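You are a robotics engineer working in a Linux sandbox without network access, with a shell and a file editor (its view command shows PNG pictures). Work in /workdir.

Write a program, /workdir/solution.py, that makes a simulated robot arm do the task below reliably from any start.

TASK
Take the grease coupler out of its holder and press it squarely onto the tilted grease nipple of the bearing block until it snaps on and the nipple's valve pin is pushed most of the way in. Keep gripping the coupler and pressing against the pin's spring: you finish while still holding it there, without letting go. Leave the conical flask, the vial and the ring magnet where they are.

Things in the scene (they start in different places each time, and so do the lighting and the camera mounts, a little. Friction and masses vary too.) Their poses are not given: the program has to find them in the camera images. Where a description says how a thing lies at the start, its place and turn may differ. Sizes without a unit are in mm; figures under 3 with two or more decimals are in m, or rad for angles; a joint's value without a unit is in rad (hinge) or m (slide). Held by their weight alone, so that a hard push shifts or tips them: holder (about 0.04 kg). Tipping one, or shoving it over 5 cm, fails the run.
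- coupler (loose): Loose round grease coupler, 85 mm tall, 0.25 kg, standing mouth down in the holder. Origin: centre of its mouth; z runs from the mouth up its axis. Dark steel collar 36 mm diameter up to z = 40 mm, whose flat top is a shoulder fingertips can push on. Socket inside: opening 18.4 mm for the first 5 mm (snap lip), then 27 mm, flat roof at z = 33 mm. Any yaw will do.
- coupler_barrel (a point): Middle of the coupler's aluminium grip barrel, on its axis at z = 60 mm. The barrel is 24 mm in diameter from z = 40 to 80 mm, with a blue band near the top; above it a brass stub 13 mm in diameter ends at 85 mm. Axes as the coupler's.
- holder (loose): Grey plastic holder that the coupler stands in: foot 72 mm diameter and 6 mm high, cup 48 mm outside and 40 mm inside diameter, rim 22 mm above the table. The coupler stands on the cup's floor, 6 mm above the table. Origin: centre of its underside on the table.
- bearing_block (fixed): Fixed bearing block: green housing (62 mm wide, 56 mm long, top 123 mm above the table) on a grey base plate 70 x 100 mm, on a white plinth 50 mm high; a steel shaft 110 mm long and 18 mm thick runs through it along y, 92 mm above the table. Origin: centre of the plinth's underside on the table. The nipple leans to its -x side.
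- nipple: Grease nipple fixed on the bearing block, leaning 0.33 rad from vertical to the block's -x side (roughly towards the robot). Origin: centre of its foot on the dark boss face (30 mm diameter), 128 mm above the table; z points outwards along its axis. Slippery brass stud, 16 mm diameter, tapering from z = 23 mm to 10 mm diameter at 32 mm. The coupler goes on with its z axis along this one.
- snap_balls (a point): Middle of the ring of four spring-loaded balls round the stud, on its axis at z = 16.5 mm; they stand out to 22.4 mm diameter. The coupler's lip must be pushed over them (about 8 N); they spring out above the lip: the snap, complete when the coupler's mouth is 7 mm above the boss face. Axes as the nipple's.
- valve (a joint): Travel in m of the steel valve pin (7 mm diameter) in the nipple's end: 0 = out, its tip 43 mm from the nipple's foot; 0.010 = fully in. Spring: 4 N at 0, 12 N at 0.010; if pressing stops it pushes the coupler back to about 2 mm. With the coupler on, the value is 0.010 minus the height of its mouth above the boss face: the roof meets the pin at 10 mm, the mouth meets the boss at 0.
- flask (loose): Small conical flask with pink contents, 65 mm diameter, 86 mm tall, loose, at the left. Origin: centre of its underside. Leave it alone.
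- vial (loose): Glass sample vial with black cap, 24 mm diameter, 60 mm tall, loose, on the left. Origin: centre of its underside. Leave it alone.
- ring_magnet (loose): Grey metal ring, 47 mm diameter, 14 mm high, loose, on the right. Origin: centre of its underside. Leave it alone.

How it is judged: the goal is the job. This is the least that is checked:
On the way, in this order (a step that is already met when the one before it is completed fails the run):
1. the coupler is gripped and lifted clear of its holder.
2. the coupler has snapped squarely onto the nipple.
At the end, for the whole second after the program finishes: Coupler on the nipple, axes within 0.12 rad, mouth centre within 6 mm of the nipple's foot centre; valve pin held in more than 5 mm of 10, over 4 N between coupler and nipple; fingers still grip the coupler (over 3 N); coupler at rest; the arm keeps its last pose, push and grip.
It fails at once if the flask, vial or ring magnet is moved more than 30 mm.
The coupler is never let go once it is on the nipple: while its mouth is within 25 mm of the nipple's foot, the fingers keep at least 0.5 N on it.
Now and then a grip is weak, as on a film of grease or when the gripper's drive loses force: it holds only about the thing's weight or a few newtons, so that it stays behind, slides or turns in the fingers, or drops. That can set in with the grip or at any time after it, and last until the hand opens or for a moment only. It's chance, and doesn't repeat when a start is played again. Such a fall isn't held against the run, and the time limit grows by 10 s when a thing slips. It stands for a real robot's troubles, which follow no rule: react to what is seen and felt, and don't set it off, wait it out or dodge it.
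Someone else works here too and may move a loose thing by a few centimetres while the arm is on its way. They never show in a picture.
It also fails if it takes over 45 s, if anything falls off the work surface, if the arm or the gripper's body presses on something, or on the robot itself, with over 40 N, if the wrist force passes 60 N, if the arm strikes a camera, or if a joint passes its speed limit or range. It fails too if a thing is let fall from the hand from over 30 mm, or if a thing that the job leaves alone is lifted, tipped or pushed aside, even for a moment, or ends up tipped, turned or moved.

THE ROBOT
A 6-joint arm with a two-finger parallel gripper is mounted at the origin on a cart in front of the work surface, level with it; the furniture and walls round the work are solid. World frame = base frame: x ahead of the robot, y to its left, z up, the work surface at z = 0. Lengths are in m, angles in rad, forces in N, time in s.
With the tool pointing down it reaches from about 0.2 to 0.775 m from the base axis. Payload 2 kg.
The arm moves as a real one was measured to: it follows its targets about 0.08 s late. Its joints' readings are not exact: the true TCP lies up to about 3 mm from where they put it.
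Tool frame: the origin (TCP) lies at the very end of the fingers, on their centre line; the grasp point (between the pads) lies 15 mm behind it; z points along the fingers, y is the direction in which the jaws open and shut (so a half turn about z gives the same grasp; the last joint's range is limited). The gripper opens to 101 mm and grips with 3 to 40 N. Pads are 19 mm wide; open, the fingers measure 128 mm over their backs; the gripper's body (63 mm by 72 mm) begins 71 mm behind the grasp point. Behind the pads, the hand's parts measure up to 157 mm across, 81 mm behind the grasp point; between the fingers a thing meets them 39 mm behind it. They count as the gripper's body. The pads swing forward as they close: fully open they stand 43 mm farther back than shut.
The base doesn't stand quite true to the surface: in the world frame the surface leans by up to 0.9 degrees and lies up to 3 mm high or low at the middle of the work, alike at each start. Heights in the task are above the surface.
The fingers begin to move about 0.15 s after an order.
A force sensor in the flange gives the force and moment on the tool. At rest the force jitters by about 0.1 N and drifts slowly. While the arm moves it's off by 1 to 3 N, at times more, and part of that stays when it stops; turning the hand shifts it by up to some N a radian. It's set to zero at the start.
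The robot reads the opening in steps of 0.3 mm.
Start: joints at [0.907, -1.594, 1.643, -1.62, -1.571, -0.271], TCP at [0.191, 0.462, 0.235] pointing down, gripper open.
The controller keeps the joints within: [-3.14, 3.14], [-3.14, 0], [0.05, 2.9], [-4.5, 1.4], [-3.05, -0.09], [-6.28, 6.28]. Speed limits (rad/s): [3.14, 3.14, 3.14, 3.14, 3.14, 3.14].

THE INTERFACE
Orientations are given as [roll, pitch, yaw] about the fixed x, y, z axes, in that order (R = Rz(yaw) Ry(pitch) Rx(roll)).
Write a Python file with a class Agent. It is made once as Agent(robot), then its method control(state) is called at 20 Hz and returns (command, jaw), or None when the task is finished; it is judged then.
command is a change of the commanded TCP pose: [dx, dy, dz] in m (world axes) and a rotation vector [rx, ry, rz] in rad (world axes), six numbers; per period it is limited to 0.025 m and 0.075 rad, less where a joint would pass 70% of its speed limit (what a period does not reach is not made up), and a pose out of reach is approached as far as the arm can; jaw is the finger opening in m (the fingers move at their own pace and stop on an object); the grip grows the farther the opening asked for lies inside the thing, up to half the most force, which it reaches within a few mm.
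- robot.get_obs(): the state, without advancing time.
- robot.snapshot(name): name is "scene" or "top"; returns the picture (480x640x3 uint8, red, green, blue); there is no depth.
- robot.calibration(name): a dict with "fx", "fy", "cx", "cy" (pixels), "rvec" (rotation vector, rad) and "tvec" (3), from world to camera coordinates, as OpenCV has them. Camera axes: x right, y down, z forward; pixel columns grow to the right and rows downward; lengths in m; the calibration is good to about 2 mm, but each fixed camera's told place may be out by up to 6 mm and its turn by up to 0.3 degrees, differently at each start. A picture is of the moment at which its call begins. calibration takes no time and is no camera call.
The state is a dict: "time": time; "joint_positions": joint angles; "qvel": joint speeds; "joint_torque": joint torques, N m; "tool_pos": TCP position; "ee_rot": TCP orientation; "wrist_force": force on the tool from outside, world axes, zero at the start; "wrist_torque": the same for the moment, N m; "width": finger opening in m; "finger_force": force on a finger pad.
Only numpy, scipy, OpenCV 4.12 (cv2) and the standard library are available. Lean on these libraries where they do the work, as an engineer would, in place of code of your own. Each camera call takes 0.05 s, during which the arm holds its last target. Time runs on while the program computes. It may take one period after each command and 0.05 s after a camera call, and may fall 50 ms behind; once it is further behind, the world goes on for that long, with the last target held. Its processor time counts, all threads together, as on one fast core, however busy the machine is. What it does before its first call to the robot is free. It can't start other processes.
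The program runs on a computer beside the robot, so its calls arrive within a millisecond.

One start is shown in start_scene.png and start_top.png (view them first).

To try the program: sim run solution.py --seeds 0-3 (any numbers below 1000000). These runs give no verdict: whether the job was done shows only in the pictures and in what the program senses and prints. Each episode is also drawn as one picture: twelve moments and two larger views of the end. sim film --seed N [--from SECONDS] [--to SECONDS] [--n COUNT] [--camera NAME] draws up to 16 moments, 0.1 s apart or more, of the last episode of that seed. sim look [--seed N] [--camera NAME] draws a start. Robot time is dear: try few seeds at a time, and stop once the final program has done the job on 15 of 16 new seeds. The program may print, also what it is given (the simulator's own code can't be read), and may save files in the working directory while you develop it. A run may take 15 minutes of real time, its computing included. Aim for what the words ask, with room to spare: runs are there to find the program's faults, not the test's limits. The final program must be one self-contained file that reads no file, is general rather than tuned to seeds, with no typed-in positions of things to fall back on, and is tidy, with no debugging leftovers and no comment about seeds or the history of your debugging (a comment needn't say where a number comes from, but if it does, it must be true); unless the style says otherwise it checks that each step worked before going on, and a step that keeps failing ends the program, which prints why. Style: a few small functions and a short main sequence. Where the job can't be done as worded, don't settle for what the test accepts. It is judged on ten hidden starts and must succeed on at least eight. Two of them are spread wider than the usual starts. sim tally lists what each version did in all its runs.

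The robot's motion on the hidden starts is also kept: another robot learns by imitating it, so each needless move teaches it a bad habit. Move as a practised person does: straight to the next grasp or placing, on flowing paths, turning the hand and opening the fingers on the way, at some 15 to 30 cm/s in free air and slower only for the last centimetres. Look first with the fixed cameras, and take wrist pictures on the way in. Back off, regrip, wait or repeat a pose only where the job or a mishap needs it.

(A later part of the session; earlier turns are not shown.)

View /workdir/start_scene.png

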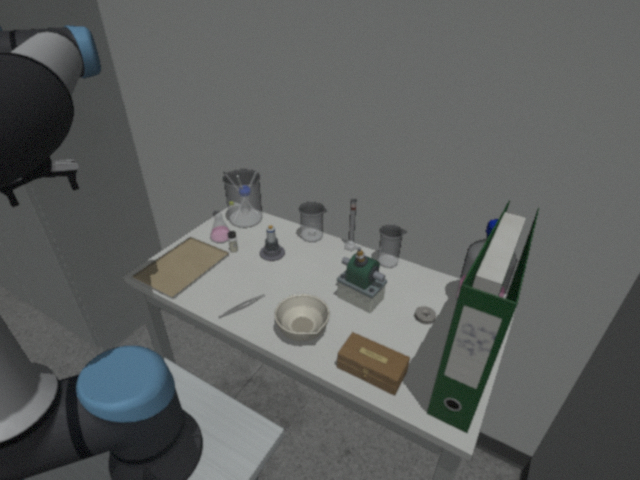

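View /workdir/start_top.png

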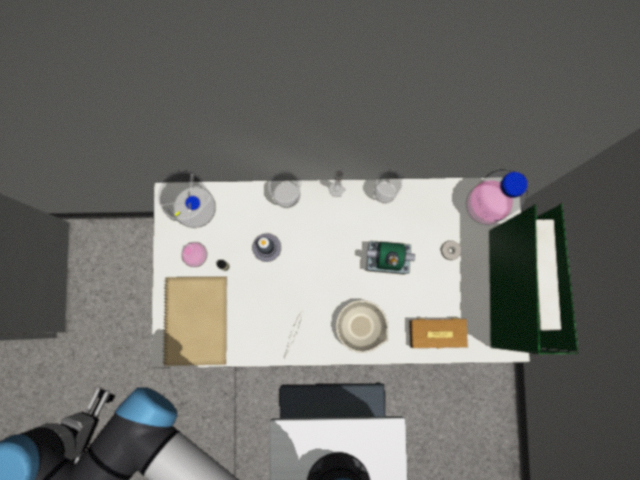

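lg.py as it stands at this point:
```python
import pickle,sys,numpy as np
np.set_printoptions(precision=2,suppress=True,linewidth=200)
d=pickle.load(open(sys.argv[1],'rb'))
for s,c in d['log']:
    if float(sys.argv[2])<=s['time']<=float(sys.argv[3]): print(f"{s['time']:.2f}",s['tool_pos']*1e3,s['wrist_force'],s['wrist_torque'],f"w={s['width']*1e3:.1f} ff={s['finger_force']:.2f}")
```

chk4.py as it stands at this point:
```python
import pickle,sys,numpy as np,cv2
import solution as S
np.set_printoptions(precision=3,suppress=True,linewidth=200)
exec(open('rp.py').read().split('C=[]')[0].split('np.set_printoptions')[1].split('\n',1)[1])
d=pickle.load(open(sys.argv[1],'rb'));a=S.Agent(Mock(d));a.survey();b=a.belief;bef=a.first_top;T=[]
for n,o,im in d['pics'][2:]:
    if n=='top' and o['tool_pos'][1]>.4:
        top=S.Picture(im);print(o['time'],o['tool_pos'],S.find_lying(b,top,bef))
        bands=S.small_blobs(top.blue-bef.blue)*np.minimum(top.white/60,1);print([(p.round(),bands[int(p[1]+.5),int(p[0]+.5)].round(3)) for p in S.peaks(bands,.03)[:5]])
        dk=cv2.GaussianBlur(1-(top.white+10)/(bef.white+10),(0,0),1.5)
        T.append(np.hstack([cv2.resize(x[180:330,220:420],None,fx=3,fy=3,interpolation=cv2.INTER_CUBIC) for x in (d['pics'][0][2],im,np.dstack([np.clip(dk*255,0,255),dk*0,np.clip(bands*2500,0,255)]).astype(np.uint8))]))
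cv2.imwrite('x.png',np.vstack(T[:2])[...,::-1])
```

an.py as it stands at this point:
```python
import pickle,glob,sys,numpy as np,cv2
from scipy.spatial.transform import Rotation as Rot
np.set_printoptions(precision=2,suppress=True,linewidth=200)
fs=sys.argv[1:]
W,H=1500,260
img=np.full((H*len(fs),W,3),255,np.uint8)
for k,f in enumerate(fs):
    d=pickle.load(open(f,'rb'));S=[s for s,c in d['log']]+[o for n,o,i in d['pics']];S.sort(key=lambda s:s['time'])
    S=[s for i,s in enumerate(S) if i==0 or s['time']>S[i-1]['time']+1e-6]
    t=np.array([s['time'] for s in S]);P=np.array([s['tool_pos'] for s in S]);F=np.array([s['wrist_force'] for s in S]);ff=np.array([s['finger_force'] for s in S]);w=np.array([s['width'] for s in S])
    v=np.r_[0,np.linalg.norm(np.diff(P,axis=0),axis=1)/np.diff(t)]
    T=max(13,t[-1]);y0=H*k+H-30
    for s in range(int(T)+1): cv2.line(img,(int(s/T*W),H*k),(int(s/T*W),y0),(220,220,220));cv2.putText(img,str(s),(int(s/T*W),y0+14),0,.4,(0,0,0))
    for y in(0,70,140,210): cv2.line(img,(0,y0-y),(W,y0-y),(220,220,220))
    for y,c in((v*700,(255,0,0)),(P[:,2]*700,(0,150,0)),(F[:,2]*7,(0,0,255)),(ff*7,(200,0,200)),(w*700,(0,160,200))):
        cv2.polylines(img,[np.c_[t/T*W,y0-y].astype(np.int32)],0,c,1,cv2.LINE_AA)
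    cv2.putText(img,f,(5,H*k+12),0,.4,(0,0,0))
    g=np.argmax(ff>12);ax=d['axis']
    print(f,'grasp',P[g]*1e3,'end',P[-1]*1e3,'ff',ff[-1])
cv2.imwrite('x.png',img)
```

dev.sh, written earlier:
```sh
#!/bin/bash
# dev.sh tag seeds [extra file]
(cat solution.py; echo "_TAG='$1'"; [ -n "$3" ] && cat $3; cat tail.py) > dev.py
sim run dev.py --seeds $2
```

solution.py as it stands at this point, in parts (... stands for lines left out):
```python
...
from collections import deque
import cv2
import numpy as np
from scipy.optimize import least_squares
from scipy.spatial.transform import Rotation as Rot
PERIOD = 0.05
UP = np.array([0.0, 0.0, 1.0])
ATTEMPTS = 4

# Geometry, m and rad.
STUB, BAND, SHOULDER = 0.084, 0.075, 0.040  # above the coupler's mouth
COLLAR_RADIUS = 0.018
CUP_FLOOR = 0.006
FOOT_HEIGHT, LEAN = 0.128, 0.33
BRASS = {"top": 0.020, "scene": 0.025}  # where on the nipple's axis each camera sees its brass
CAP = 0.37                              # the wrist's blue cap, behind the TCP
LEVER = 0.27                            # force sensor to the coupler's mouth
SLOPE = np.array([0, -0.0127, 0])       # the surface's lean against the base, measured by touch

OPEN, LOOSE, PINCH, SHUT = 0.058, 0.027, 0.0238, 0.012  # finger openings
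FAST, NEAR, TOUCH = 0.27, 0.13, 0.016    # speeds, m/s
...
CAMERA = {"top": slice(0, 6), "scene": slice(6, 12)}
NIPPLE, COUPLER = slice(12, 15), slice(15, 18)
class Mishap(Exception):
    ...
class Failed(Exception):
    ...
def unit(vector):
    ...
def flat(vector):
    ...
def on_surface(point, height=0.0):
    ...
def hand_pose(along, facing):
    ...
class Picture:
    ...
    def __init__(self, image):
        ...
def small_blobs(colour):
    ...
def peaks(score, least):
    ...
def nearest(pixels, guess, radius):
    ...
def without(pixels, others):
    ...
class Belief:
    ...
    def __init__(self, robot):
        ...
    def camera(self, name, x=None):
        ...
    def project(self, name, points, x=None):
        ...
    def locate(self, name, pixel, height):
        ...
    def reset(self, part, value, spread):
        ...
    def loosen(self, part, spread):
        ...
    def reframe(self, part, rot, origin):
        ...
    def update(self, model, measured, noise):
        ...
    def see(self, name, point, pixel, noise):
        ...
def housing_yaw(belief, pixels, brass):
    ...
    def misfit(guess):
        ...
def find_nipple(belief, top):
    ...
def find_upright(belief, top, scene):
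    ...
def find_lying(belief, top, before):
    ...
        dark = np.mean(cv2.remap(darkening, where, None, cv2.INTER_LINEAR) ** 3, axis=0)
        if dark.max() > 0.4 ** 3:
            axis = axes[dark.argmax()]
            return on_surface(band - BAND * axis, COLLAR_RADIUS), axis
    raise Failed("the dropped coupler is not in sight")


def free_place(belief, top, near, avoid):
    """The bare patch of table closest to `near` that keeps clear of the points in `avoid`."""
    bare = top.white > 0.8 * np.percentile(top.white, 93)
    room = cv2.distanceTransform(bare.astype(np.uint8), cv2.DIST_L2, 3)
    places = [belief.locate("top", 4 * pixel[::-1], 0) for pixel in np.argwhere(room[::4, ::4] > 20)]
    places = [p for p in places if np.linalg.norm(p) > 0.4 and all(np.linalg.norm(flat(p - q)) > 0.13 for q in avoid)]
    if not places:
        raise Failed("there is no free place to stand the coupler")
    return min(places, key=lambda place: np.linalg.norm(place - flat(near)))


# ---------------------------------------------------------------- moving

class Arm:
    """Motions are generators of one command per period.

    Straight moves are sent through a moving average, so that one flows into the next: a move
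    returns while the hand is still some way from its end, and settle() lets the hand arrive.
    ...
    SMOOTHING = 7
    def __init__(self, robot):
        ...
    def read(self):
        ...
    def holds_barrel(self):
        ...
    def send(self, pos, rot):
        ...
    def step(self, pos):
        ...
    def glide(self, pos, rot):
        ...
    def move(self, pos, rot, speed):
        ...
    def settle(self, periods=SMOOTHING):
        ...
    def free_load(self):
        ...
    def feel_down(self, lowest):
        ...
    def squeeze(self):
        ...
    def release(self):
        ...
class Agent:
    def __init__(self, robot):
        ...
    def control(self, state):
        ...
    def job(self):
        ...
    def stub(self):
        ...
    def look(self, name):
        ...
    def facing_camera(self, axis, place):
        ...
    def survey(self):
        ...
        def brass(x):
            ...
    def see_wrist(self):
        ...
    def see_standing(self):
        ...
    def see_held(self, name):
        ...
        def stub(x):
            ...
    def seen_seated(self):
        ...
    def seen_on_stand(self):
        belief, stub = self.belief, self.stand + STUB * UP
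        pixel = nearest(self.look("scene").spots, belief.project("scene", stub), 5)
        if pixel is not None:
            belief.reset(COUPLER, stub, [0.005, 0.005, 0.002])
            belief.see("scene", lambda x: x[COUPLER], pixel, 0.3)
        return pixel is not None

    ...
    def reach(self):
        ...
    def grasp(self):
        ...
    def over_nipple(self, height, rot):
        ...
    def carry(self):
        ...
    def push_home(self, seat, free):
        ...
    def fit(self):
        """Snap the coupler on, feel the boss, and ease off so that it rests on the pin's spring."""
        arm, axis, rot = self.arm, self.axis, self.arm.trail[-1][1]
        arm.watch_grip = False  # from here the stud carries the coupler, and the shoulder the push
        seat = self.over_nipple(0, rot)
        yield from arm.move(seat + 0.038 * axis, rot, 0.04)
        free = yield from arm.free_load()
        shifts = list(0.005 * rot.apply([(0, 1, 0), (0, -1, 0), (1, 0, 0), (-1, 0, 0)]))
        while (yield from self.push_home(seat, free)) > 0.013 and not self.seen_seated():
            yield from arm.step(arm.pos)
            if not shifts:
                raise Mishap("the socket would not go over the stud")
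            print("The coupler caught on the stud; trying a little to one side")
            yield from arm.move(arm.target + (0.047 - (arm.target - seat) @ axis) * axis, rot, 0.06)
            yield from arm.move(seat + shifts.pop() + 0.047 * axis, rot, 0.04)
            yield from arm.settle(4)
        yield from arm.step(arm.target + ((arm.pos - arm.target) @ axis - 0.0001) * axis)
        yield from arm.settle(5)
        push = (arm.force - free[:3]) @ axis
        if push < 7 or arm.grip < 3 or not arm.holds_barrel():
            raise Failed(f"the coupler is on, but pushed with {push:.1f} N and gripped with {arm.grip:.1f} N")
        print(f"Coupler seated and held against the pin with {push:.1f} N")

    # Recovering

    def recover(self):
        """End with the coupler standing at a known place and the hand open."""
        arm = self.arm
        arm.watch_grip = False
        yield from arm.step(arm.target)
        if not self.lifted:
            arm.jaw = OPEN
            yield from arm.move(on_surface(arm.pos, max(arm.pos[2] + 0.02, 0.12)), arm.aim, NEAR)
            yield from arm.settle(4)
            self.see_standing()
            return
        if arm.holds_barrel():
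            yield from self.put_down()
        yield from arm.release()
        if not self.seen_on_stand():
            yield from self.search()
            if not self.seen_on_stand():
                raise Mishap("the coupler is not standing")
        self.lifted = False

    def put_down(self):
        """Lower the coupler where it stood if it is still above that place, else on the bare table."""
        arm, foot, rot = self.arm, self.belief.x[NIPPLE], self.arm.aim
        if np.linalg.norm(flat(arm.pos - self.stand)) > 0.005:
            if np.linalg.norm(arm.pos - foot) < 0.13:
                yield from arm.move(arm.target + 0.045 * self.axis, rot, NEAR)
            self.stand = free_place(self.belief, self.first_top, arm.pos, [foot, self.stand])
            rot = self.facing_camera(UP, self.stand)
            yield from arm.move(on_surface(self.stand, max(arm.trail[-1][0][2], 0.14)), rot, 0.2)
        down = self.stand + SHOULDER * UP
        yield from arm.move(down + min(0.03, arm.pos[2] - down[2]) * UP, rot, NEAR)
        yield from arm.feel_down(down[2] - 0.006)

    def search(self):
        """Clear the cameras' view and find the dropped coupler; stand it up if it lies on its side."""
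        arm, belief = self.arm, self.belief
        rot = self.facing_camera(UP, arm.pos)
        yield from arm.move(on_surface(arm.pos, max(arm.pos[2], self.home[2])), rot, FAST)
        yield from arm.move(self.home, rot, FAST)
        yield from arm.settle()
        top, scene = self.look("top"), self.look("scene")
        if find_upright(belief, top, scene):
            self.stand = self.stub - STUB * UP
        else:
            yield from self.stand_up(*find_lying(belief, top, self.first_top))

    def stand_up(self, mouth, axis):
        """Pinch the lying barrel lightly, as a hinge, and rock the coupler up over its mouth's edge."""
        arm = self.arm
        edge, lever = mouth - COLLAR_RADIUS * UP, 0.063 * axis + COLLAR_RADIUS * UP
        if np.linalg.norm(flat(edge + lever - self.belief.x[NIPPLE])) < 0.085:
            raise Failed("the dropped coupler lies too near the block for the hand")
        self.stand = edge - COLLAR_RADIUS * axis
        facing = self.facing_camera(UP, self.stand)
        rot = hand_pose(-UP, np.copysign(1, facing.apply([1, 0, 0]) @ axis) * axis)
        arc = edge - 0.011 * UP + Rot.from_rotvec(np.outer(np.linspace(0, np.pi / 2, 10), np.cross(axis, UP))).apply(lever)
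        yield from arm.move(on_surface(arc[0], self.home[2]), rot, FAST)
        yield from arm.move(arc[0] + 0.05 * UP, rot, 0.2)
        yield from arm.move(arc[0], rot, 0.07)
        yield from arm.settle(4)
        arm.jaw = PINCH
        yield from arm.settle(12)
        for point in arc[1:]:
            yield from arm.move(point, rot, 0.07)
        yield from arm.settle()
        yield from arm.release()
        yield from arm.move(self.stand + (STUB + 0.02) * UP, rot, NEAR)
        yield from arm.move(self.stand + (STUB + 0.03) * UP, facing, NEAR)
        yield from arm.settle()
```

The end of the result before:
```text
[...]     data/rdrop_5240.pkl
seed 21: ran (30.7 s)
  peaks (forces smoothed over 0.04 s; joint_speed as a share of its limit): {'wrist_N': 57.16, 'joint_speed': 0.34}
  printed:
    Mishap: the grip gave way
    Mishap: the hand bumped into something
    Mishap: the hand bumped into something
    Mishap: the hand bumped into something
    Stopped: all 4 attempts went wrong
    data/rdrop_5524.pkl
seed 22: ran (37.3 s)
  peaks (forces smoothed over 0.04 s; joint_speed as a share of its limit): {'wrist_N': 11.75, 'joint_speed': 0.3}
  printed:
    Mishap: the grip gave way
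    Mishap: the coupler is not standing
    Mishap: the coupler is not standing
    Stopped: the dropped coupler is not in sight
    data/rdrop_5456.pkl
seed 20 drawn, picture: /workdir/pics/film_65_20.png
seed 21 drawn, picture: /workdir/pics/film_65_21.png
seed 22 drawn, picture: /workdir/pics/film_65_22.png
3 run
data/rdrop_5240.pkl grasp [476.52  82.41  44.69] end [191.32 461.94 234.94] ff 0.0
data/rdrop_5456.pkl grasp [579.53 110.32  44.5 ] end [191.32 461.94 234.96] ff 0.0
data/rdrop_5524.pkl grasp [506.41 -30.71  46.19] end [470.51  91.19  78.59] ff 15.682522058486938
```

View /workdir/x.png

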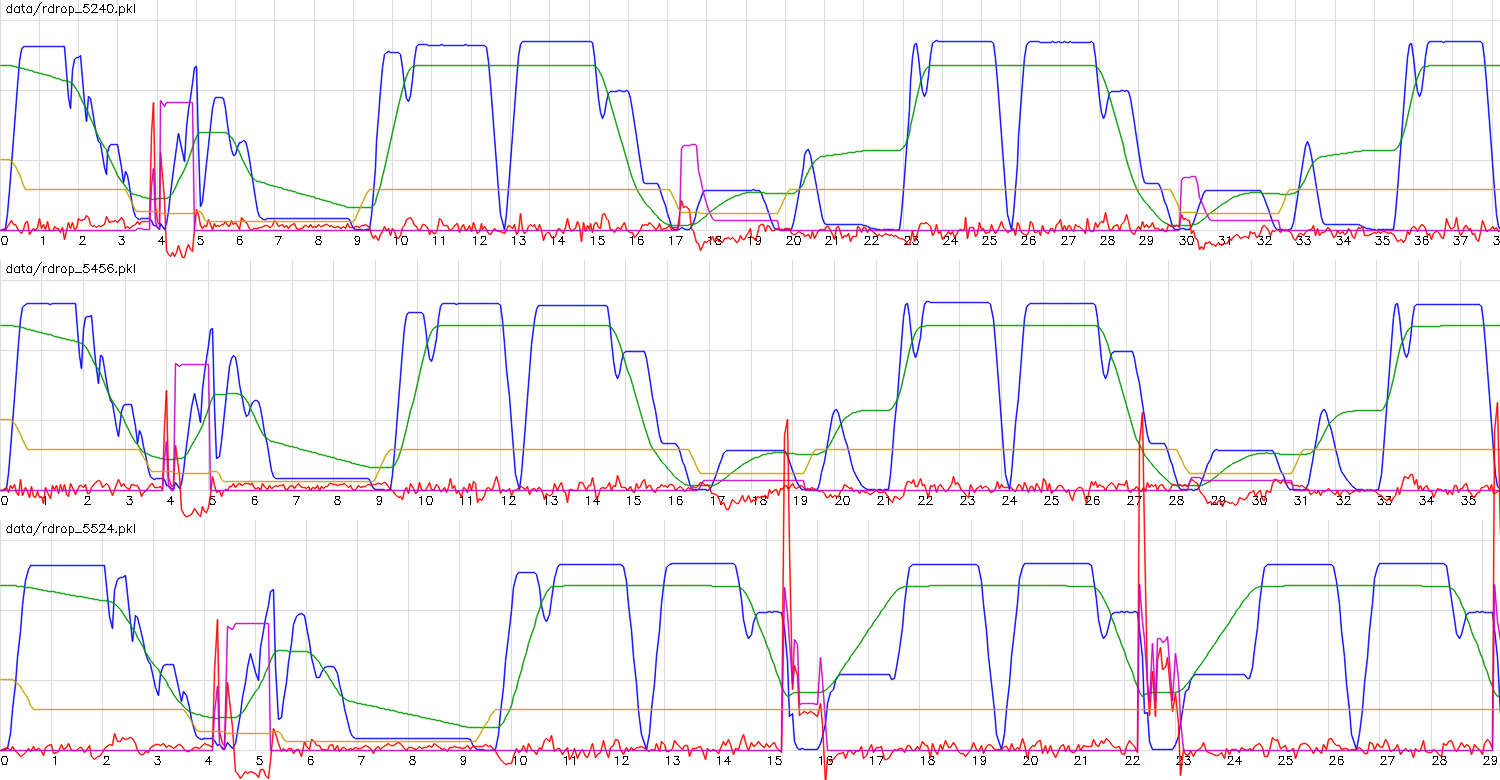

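```bash
cd /workdir; sim film --seed 22 --from 16.5 --to 20.2 --n 12 --camera scene; sim film --seed 20 --from 17 --to 20.7 --n 12 --camera scene; python3 lg.py data/rdrop_5456.pkl 16.5 19.6 | awk 'NR%3==0'; python3 -c "
import cv2,numpy as np
L=[]
for f in('pics/part_2_22.png','pics/part_3_20.png'):
    im=cv2.imread(f);print(im.shape);h=im.shape[0]//3;w=im.shape[1]//4
    L+=[cv2.resize(im[r*h+int(.42*h):r*h+int(.68*h),c*w+int(.38*w):c*w+int(.62*w)],(300,244),interpolation=cv2.INTER_CUBIC) for r in range(3) for c in range(4)]
cv2.imwrite('t.png',np.vstack([np.hstack(L[i:i+6]) for i in range(0,24,6)]))"; python3 chk4.py data/rdrop_5524.pkl
```

View /workdir/t.png

View /workdir/x.png

```text
picture: /workdir/pics/part_2_22.png
picture: /workdir/pics/part_3_20.png
16.60 [502.56   3.62   6.3 ] [-0.72  0.29  0.54] [0.01 0.03 0.03] w=46.6 ff=0.00
16.75 [502.61   3.61   6.32] [-1.02  0.33  0.66] [0.02 0.01 0.03] w=27.5 ff=0.00
16.90 [502.62   3.59   6.34] [-1.15  0.51  0.65] [-0.03  0.03  0.01] w=23.9 ff=1.36
17.05 [502.62   3.74   6.57] [-0.95  0.19 -0.52] [ 0.03 -0.02  0.03] w=23.9 ff=1.37
17.20 [503.26   4.61   9.35] [-0.38  0.   -0.86] [ 0.06 -0.03  0.03] w=23.9 ff=1.35
17.35 [504.87   6.65  15.39] [-0.57 -0.32 -1.84] [-0.1   0.06  0.02] w=23.9 ff=1.36
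17.50 [507.47   9.76  22.86] [-1.07 -0.33 -2.1 ] [-0.09  0.07  0.03] w=23.9 ff=1.37
17.65 [510.62  13.64  29.77] [-0.07 -0.08 -1.95] [-0.09  0.07  0.01] w=23.9 ff=1.38
17.80 [514.32  18.19  35.95] [-0.74 -0.42 -0.86] [-0.09  0.08  0.02] w=23.9 ff=1.40
17.95 [518.48  23.32  41.31] [-1.78 -0.61 -0.79] [-0.09  0.07  0.04] w=23.9 ff=1.38
18.10 [523.06  28.95  45.79] [-1.49 -0.54 -1.61] [-0.11  0.08  0.04] w=23.9 ff=1.34
18.25 [527.96  34.97  49.28] [-1.43 -0.39 -0.92] [-0.11  0.1   0.02] w=23.9 ff=1.33
18.40 [533.11  41.31  51.71] [-0.59 -0.02 -1.23] [-0.12  0.1   0.03] w=23.9 ff=1.34
18.55 [538.4   47.84  53.06] [-0.13 -0.62 -0.09] [-0.13  0.1  -0.01] w=23.9 ff=1.35
18.70 [543.75  54.44  53.28] [-1.2  -0.81  0.23] [-0.14  0.16  0.03] w=23.9 ff=1.35
18.85 [548.99  60.79  52.65] [-0.97 -0.57  0.67] [-0.18  0.15  0.02] w=23.9 ff=1.42
19.00 [552.36  65.01  51.7 ] [-1.24 -0.51  0.93] [-0.14  0.13  0.02] w=23.9 ff=1.40
19.15 [553.49  66.45  51.32] [-1.06 -0.6   0.57] [-0.17  0.15  0.02] w=23.9 ff=1.40
19.30 [553.57  66.54  51.32] [-0.97  0.15  0.12] [0.   0.04 0.03] w=29.0 ff=0.00
19.45 [553.58  66.56  51.33] [-1.05  0.27  0.36] [-0.    0.03  0.05] w=48.0 ff=0.00
19.60 [553.55  66.56  51.38] [-0.97  0.16 -0.04] [-0.01  0.02  0.02] w=57.9 ff=0.00
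(675, 1200, 3)
(675, 1200, 3)
12.5 [0.192 0.461 0.235] (array([0.516, 0.046, 0.017]), array([-0.669,  0.743,  0.   ]))
[(array([291., 286.]), np.float32(0.118)), (array([168., 407.]), np.float32(0.063)), (array([169., 404.]), np.float32(0.061)), (array([162., 392.]), np.float32(0.06)), (array([  7., 418.]), np.float32(0.059))]
19.45 [0.192 0.461 0.235] (array([0.517, 0.046, 0.017]), array([-0.669,  0.743,  0.   ]))
[(array([290., 285.]), np.float32(0.118)), (array([163., 392.]), np.float32(0.07)), (array([167., 409.]), np.float32(0.064)), (array([  7., 418.]), np.float32(0.054)), (array([ 25., 460.]), np.float32(0.052))]
26.4 [0.192 0.461 0.235] (array([0.517, 0.046, 0.017]), array([-0.669,  0.743,  0.   ]))
[(array([290., 285.]), np.float32(0.118)), (array([163., 392.]), np.float32(0.066)), (array([167., 409.]), np.float32(0.065)), (array([  7., 418.]), np.float32(0.061)), (array([ 29., 445.]), np.float32(0.05))]
```

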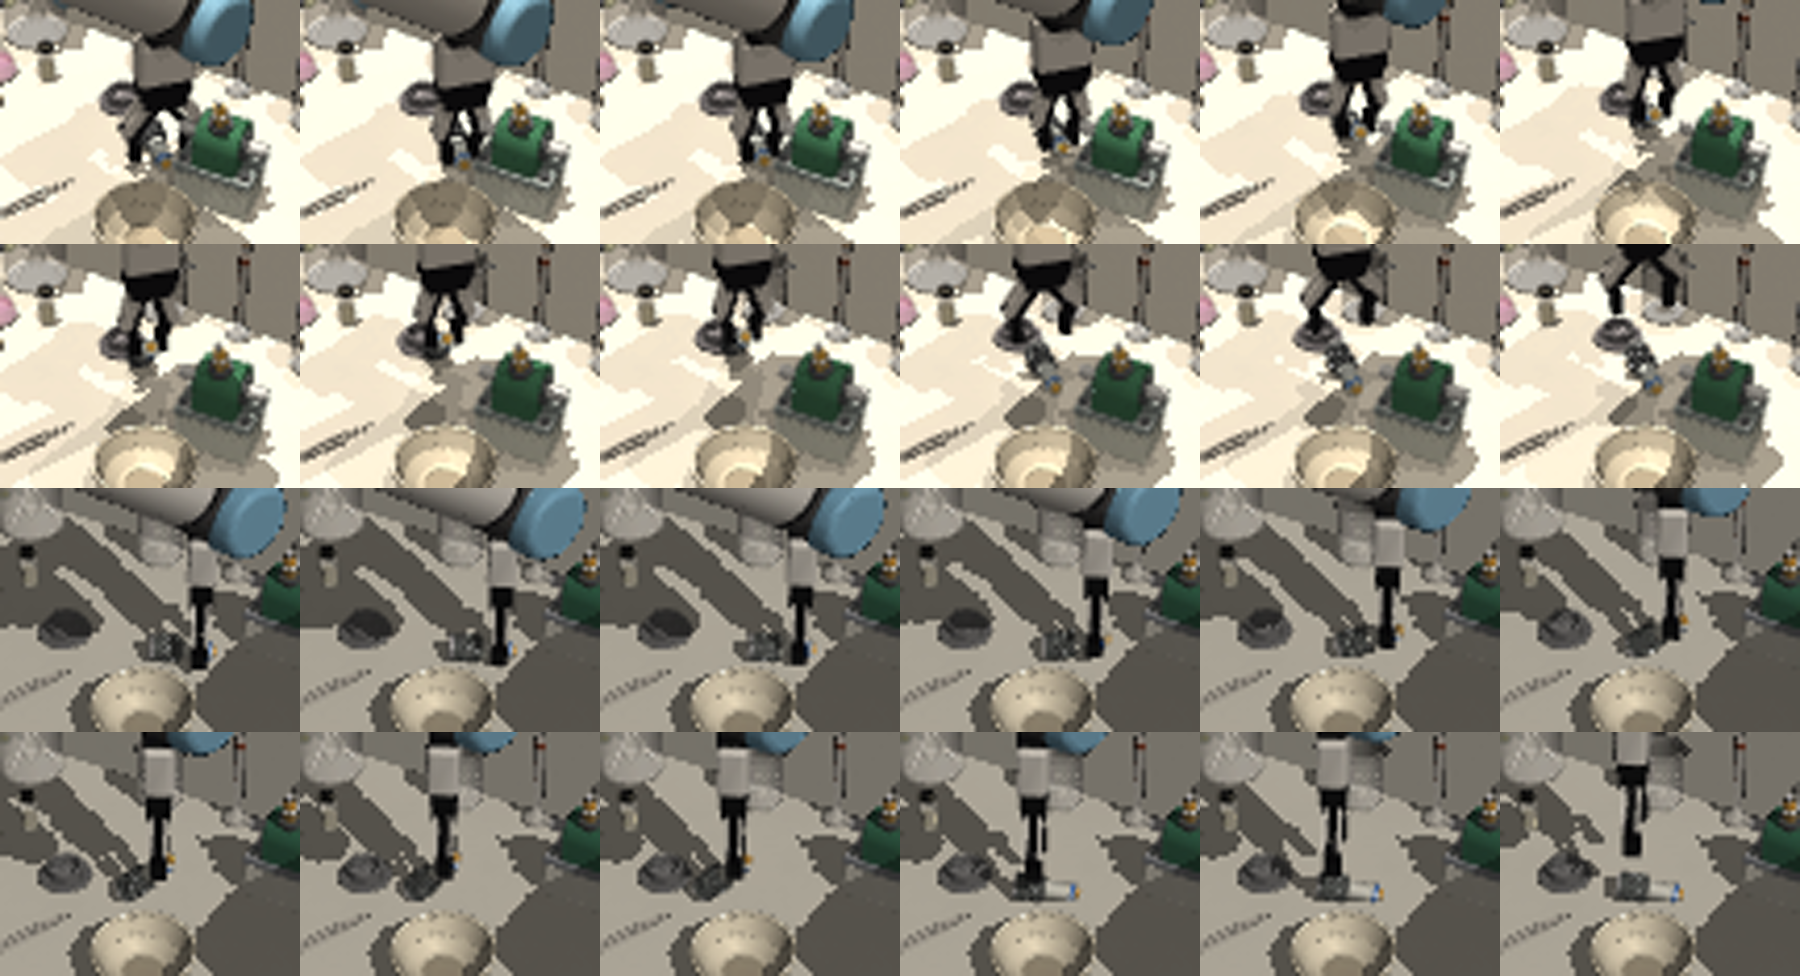

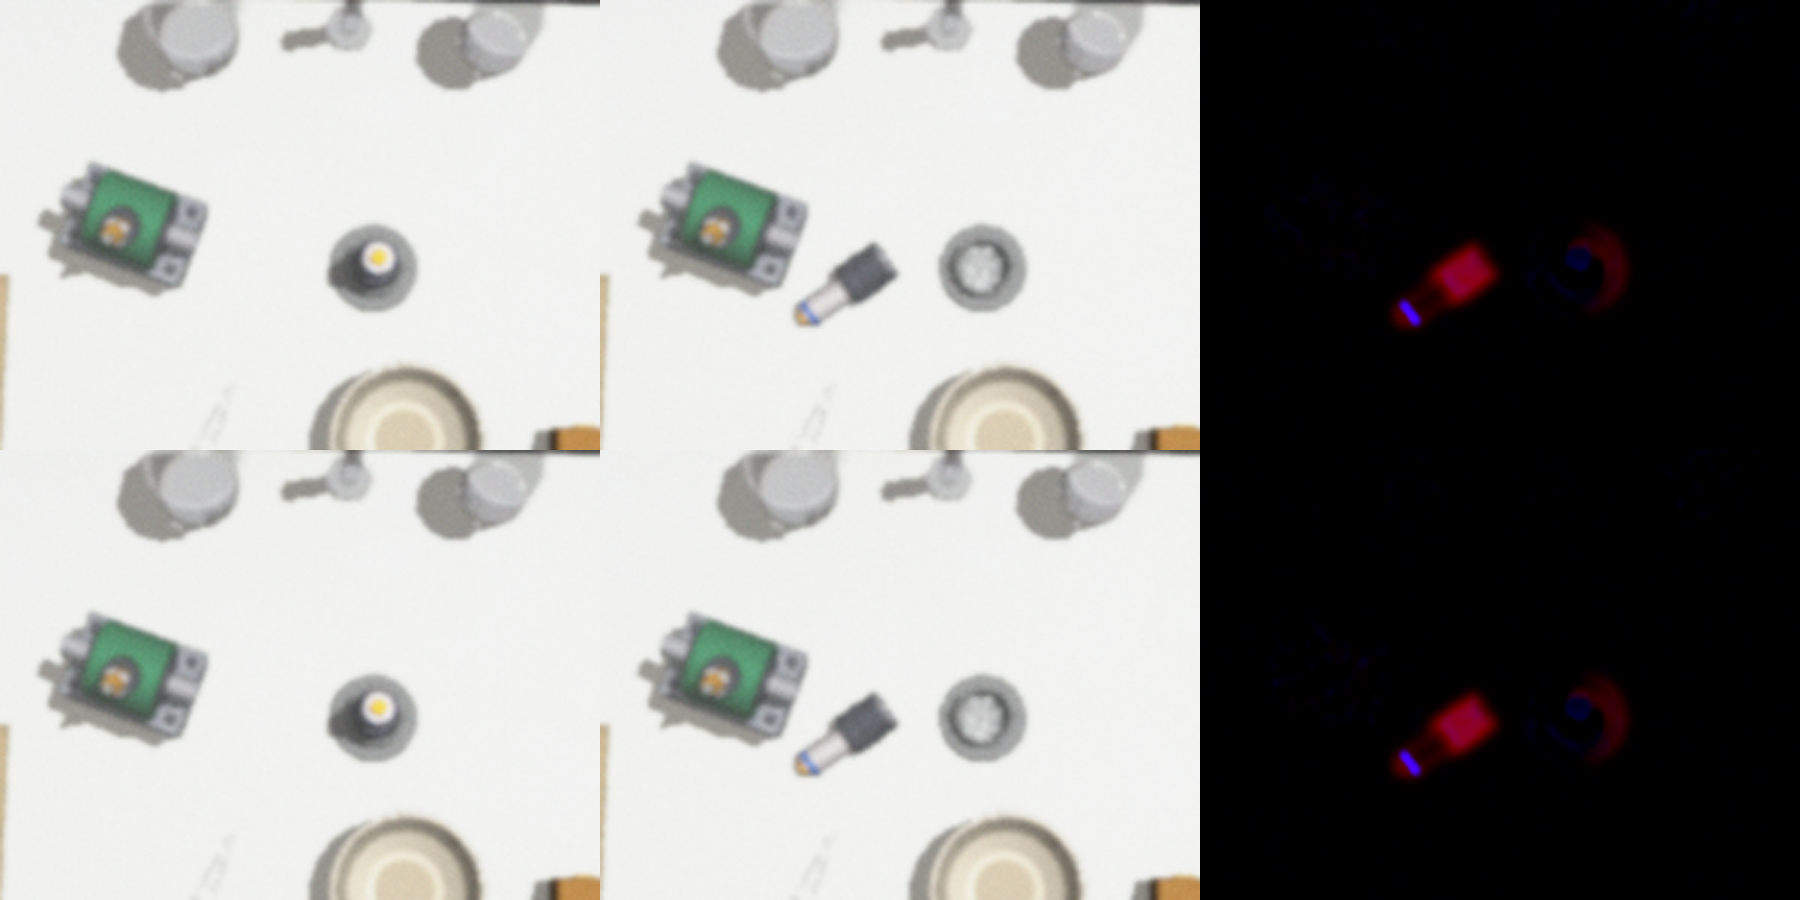

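```bash
cd /workdir; python3 - <<'E'
s=open('solution.py').read()
def rep(a,b):
    global s
    assert s.count(a)>=1,a
    s=s.replace(a,b)
a=s.index('        if arm.holds_barrel():\n            yield from self.put_down()')
s=s[:a]+'''        yield from arm.settle(4)
        if arm.holds_barrel() and np.linalg.norm(flat(arm.pos - self.stand)) < 0.005:
            yield from self.lower(arm.aim, SHOULDER * UP)
        elif arm.holds_barrel():
            if np.linalg.norm(arm.pos - self.belief.x[NIPPLE]) < 0.13:
                yield from arm.move(arm.target + 0.045 * self.axis, arm.aim, NEAR)
            yield from self.put_aside(self.facing_camera(UP, arm.pos), SHOULDER * UP)
        yield from arm.release()
        if not self.seen_on_stand():
            yield from self.search()
            if not self.seen_on_stand():
                raise Mishap("the coupler is not standing")
        self.lifted = False

    def lower(self, rot, hand):
        """Set the coupler on its stand; `hand` is the TCP's offset from its mouth."""
        arm, down = self.arm, self.stand + hand
        yield from arm.move(down + min(0.025, arm.pos[2] - down[2]) * UP, rot, NEAR)
        if arm.holds_barrel():
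            yield from arm.feel_down(down[2] - 0.01)

    def put_aside(self, rot, hand):
        arm = self.arm
        self.stand = free_place(self.belief, self.first_top, arm.pos, self.stand)
        yield from arm.move(on_surface(self.stand + hand, max(arm.trail[-1][0][2], 0.14)), rot, 0.2)
        yield from self.lower(rot, hand)

    def search(self):
        """Clear the cameras' view and find the dropped coupler; stand it up if it lies on its side."""
        arm, belief = self.arm, self.belief
        rot = self.facing_camera(UP, arm.pos)
        yield from arm.move(on_surface(arm.pos, max(arm.pos[2], self.home[2])), rot, FAST)
        yield from arm.move(self.home, rot, FAST)
        yield from arm.settle()
        top, scene = self.look("top"), self.look("scene")
        if find_upright(belief, top, scene):
            self.stand = self.stub - STUB * UP
        else:
            axis = yield from self.pick_lying(*find_lying(belief, top, self.first_top))
            yield from self.stand_up(axis)

    def pick_lying(self, mouth, axis):
        """Lift the barrel's end in a light pinch, so that the collar swings down; returns the new axis."""
        arm = self.arm
        grip = mouth + HINGE * axis - 0.011 * UP
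        rot = hand_pose(-UP, np.copysign(1, arm.aim.apply([1, 0, 0]) @ axis) * axis)
        across = unit(flat(self.axis))
        for point in grip - self.belief.x[NIPPLE] + 0.012 * across + np.outer([-0.045, 0, 0.045], np.cross(UP, axis)):
            if abs(point @ across) < 0.048 and abs(point @ np.cross(UP, across)) < 0.068:
                raise Failed("the dropped coupler lies too near the block for the hand")
        arm.jaw = 0.044
        yield from arm.move(on_surface(grip, self.home[2]), rot, FAST)
        yield from arm.move(grip + 0.08 * UP, rot, 0.2)
        yield from arm.move(grip, rot, 0.07)
        yield from arm.settle(4)
        arm.jaw = PINCH
        yield from arm.settle(9)
        yield from arm.move(grip + 0.07 * UP - 0.025 * axis, rot, 0.07)
        yield from arm.move(on_surface(grip - 0.025 * axis, self.home[2]), rot, NEAR)
        yield from arm.squeeze()
        return np.cos(SWING) * axis + np.sin(SWING) * UP

    def stand_up(self, axis):
        """Tilt the hand until `axis` is upright, leave the coupler on the table and come above it."""
        arm, turn = self.arm, Rot.align_vectors(UP, axis)[0]
        back = turn.apply(UP)
        yield from self.put_aside(turn * arm.aim, HINGE * UP - 0.011 * back)
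        yield from arm.release()
        yield from arm.move(arm.target + 0.06 * back, arm.aim, NEAR)
        yield from arm.move(self.stand + (STUB + 0.04) * UP, self.facing_camera(UP, self.stand), NEAR)
        yield from arm.settle()
'''
rep("CUP_FLOOR = 0.006\n","CUP_FLOOR = 0.006\nHINGE, SWING = 0.068, 0.9               # where a lying coupler is pinched, and how far it then swings\n")
a=s.index('def free_place');b=s.index('# ---------------------------------------------------------------- moving')
s=s[:a]+'''def free_place(belief, top, near, holder):
    """The bare patch of table closest to `near` that leaves the hand room beside block and holder."""
    bare = top.white > 0.8 * np.percentile(top.white, 93)
    room = cv2.distanceTransform(bare.astype(np.uint8), cv2.DIST_L2, 3)
    places = [belief.locate("top", 4 * pixel[::-1], 0) for pixel in np.argwhere(room[::4, ::4] > 18)]
    places = [place for place in places if np.linalg.norm(place) > 0.38 and np.linalg.norm(place - holder) > 0.1
              and np.linalg.norm(flat(place - belief.x[NIPPLE])) > 0.15]
    if not places:
        raise Failed("there is no free place to stand the coupler")
    return min(places, key=lambda place: np.linalg.norm(place - flat(near)))


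'''+s[b:]
rep('''pixel = nearest(self.look("scene").spots, belief.project("scene", stub), 5)''','''pixel = nearest(without(self.look("scene").spots, self.clutter), belief.project("scene", stub), 9)''')
rep("belief.reset(COUPLER, stub, [0.005, 0.005, 0.002])","belief.reset(COUPLER, stub, [0.01, 0.01, 0.0015])")
open('solution.py','w').write(s)
E
sed -i 's/\[N,a.stand\]/a.stand/' chk3.py; python3 chk3.py 2>&1 | grep -c NONE
./dev.sh drop 20,22,23 i_drop.py;python3 an.py data/rdrop*
```

View /workdir/x.png

```text
0
seed 20: ran (32.25 s)
  peaks (forces smoothed over 0.04 s; joint_speed as a share of its limit): {'wrist_N': 19.13, 'joint_speed': 0.41}
  printed:
    Mishap: the grip gave way
    Mishap: the fingers missed the barrel
    t 30.55 seat err [ 1.03 -0.37 -1.16] held [  4.67   0.63 -44.26] stand [509.44 -39.51   0.28] grip 24.6
    Coupler seated and held against the pin with 11.4 N
    data/rdrop_5240.pkl
seed 22: ran (10.05 s)
  peaks (forces smoothed over 0.04 s; joint_speed as a share of its limit): {'wrist_N': 11.75, 'joint_speed': 0.27}
  printed:
    Mishap: the grip gave way
    Stopped: the dropped coupler lies too near the block for the hand
    data/rdrop_5456.pkl
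seed 23: ran (22.45 s)
  peaks (forces smoothed over 0.04 s; joint_speed as a share of its limit): {'wrist_N': 13.53, 'joint_speed': 0.34}
  printed:
    Mishap: the grip gave way
    Mishap: the fingers missed the barrel
    Stopped: the dropped coupler is not in sight
    data/rdrop_5219.pkl
seed 20 drawn, picture: /workdir/pics/film_68_20.png
seed 22 drawn, picture: /workdir/pics/film_68_22.png
seed 23 drawn, picture: /workdir/pics/film_68_23.png
3 run
data/rdrop_5219.pkl grasp [611.06 -27.74  46.19] end [191.32 461.94 234.97] ff 0.0
data/rdrop_5240.pkl grasp [476.52  82.41  44.69] end [ 568.38 -136.27  167.61] ff 21.924608896297286
data/rdrop_5456.pkl grasp [579.53 110.32  44.5 ] end [191.32 461.94 234.96] ff 0.0
data/rdrop_5524.pkl grasp [506.41 -30.71  46.19] end [470.51  91.19  78.59] ff 15.682522058486938
```

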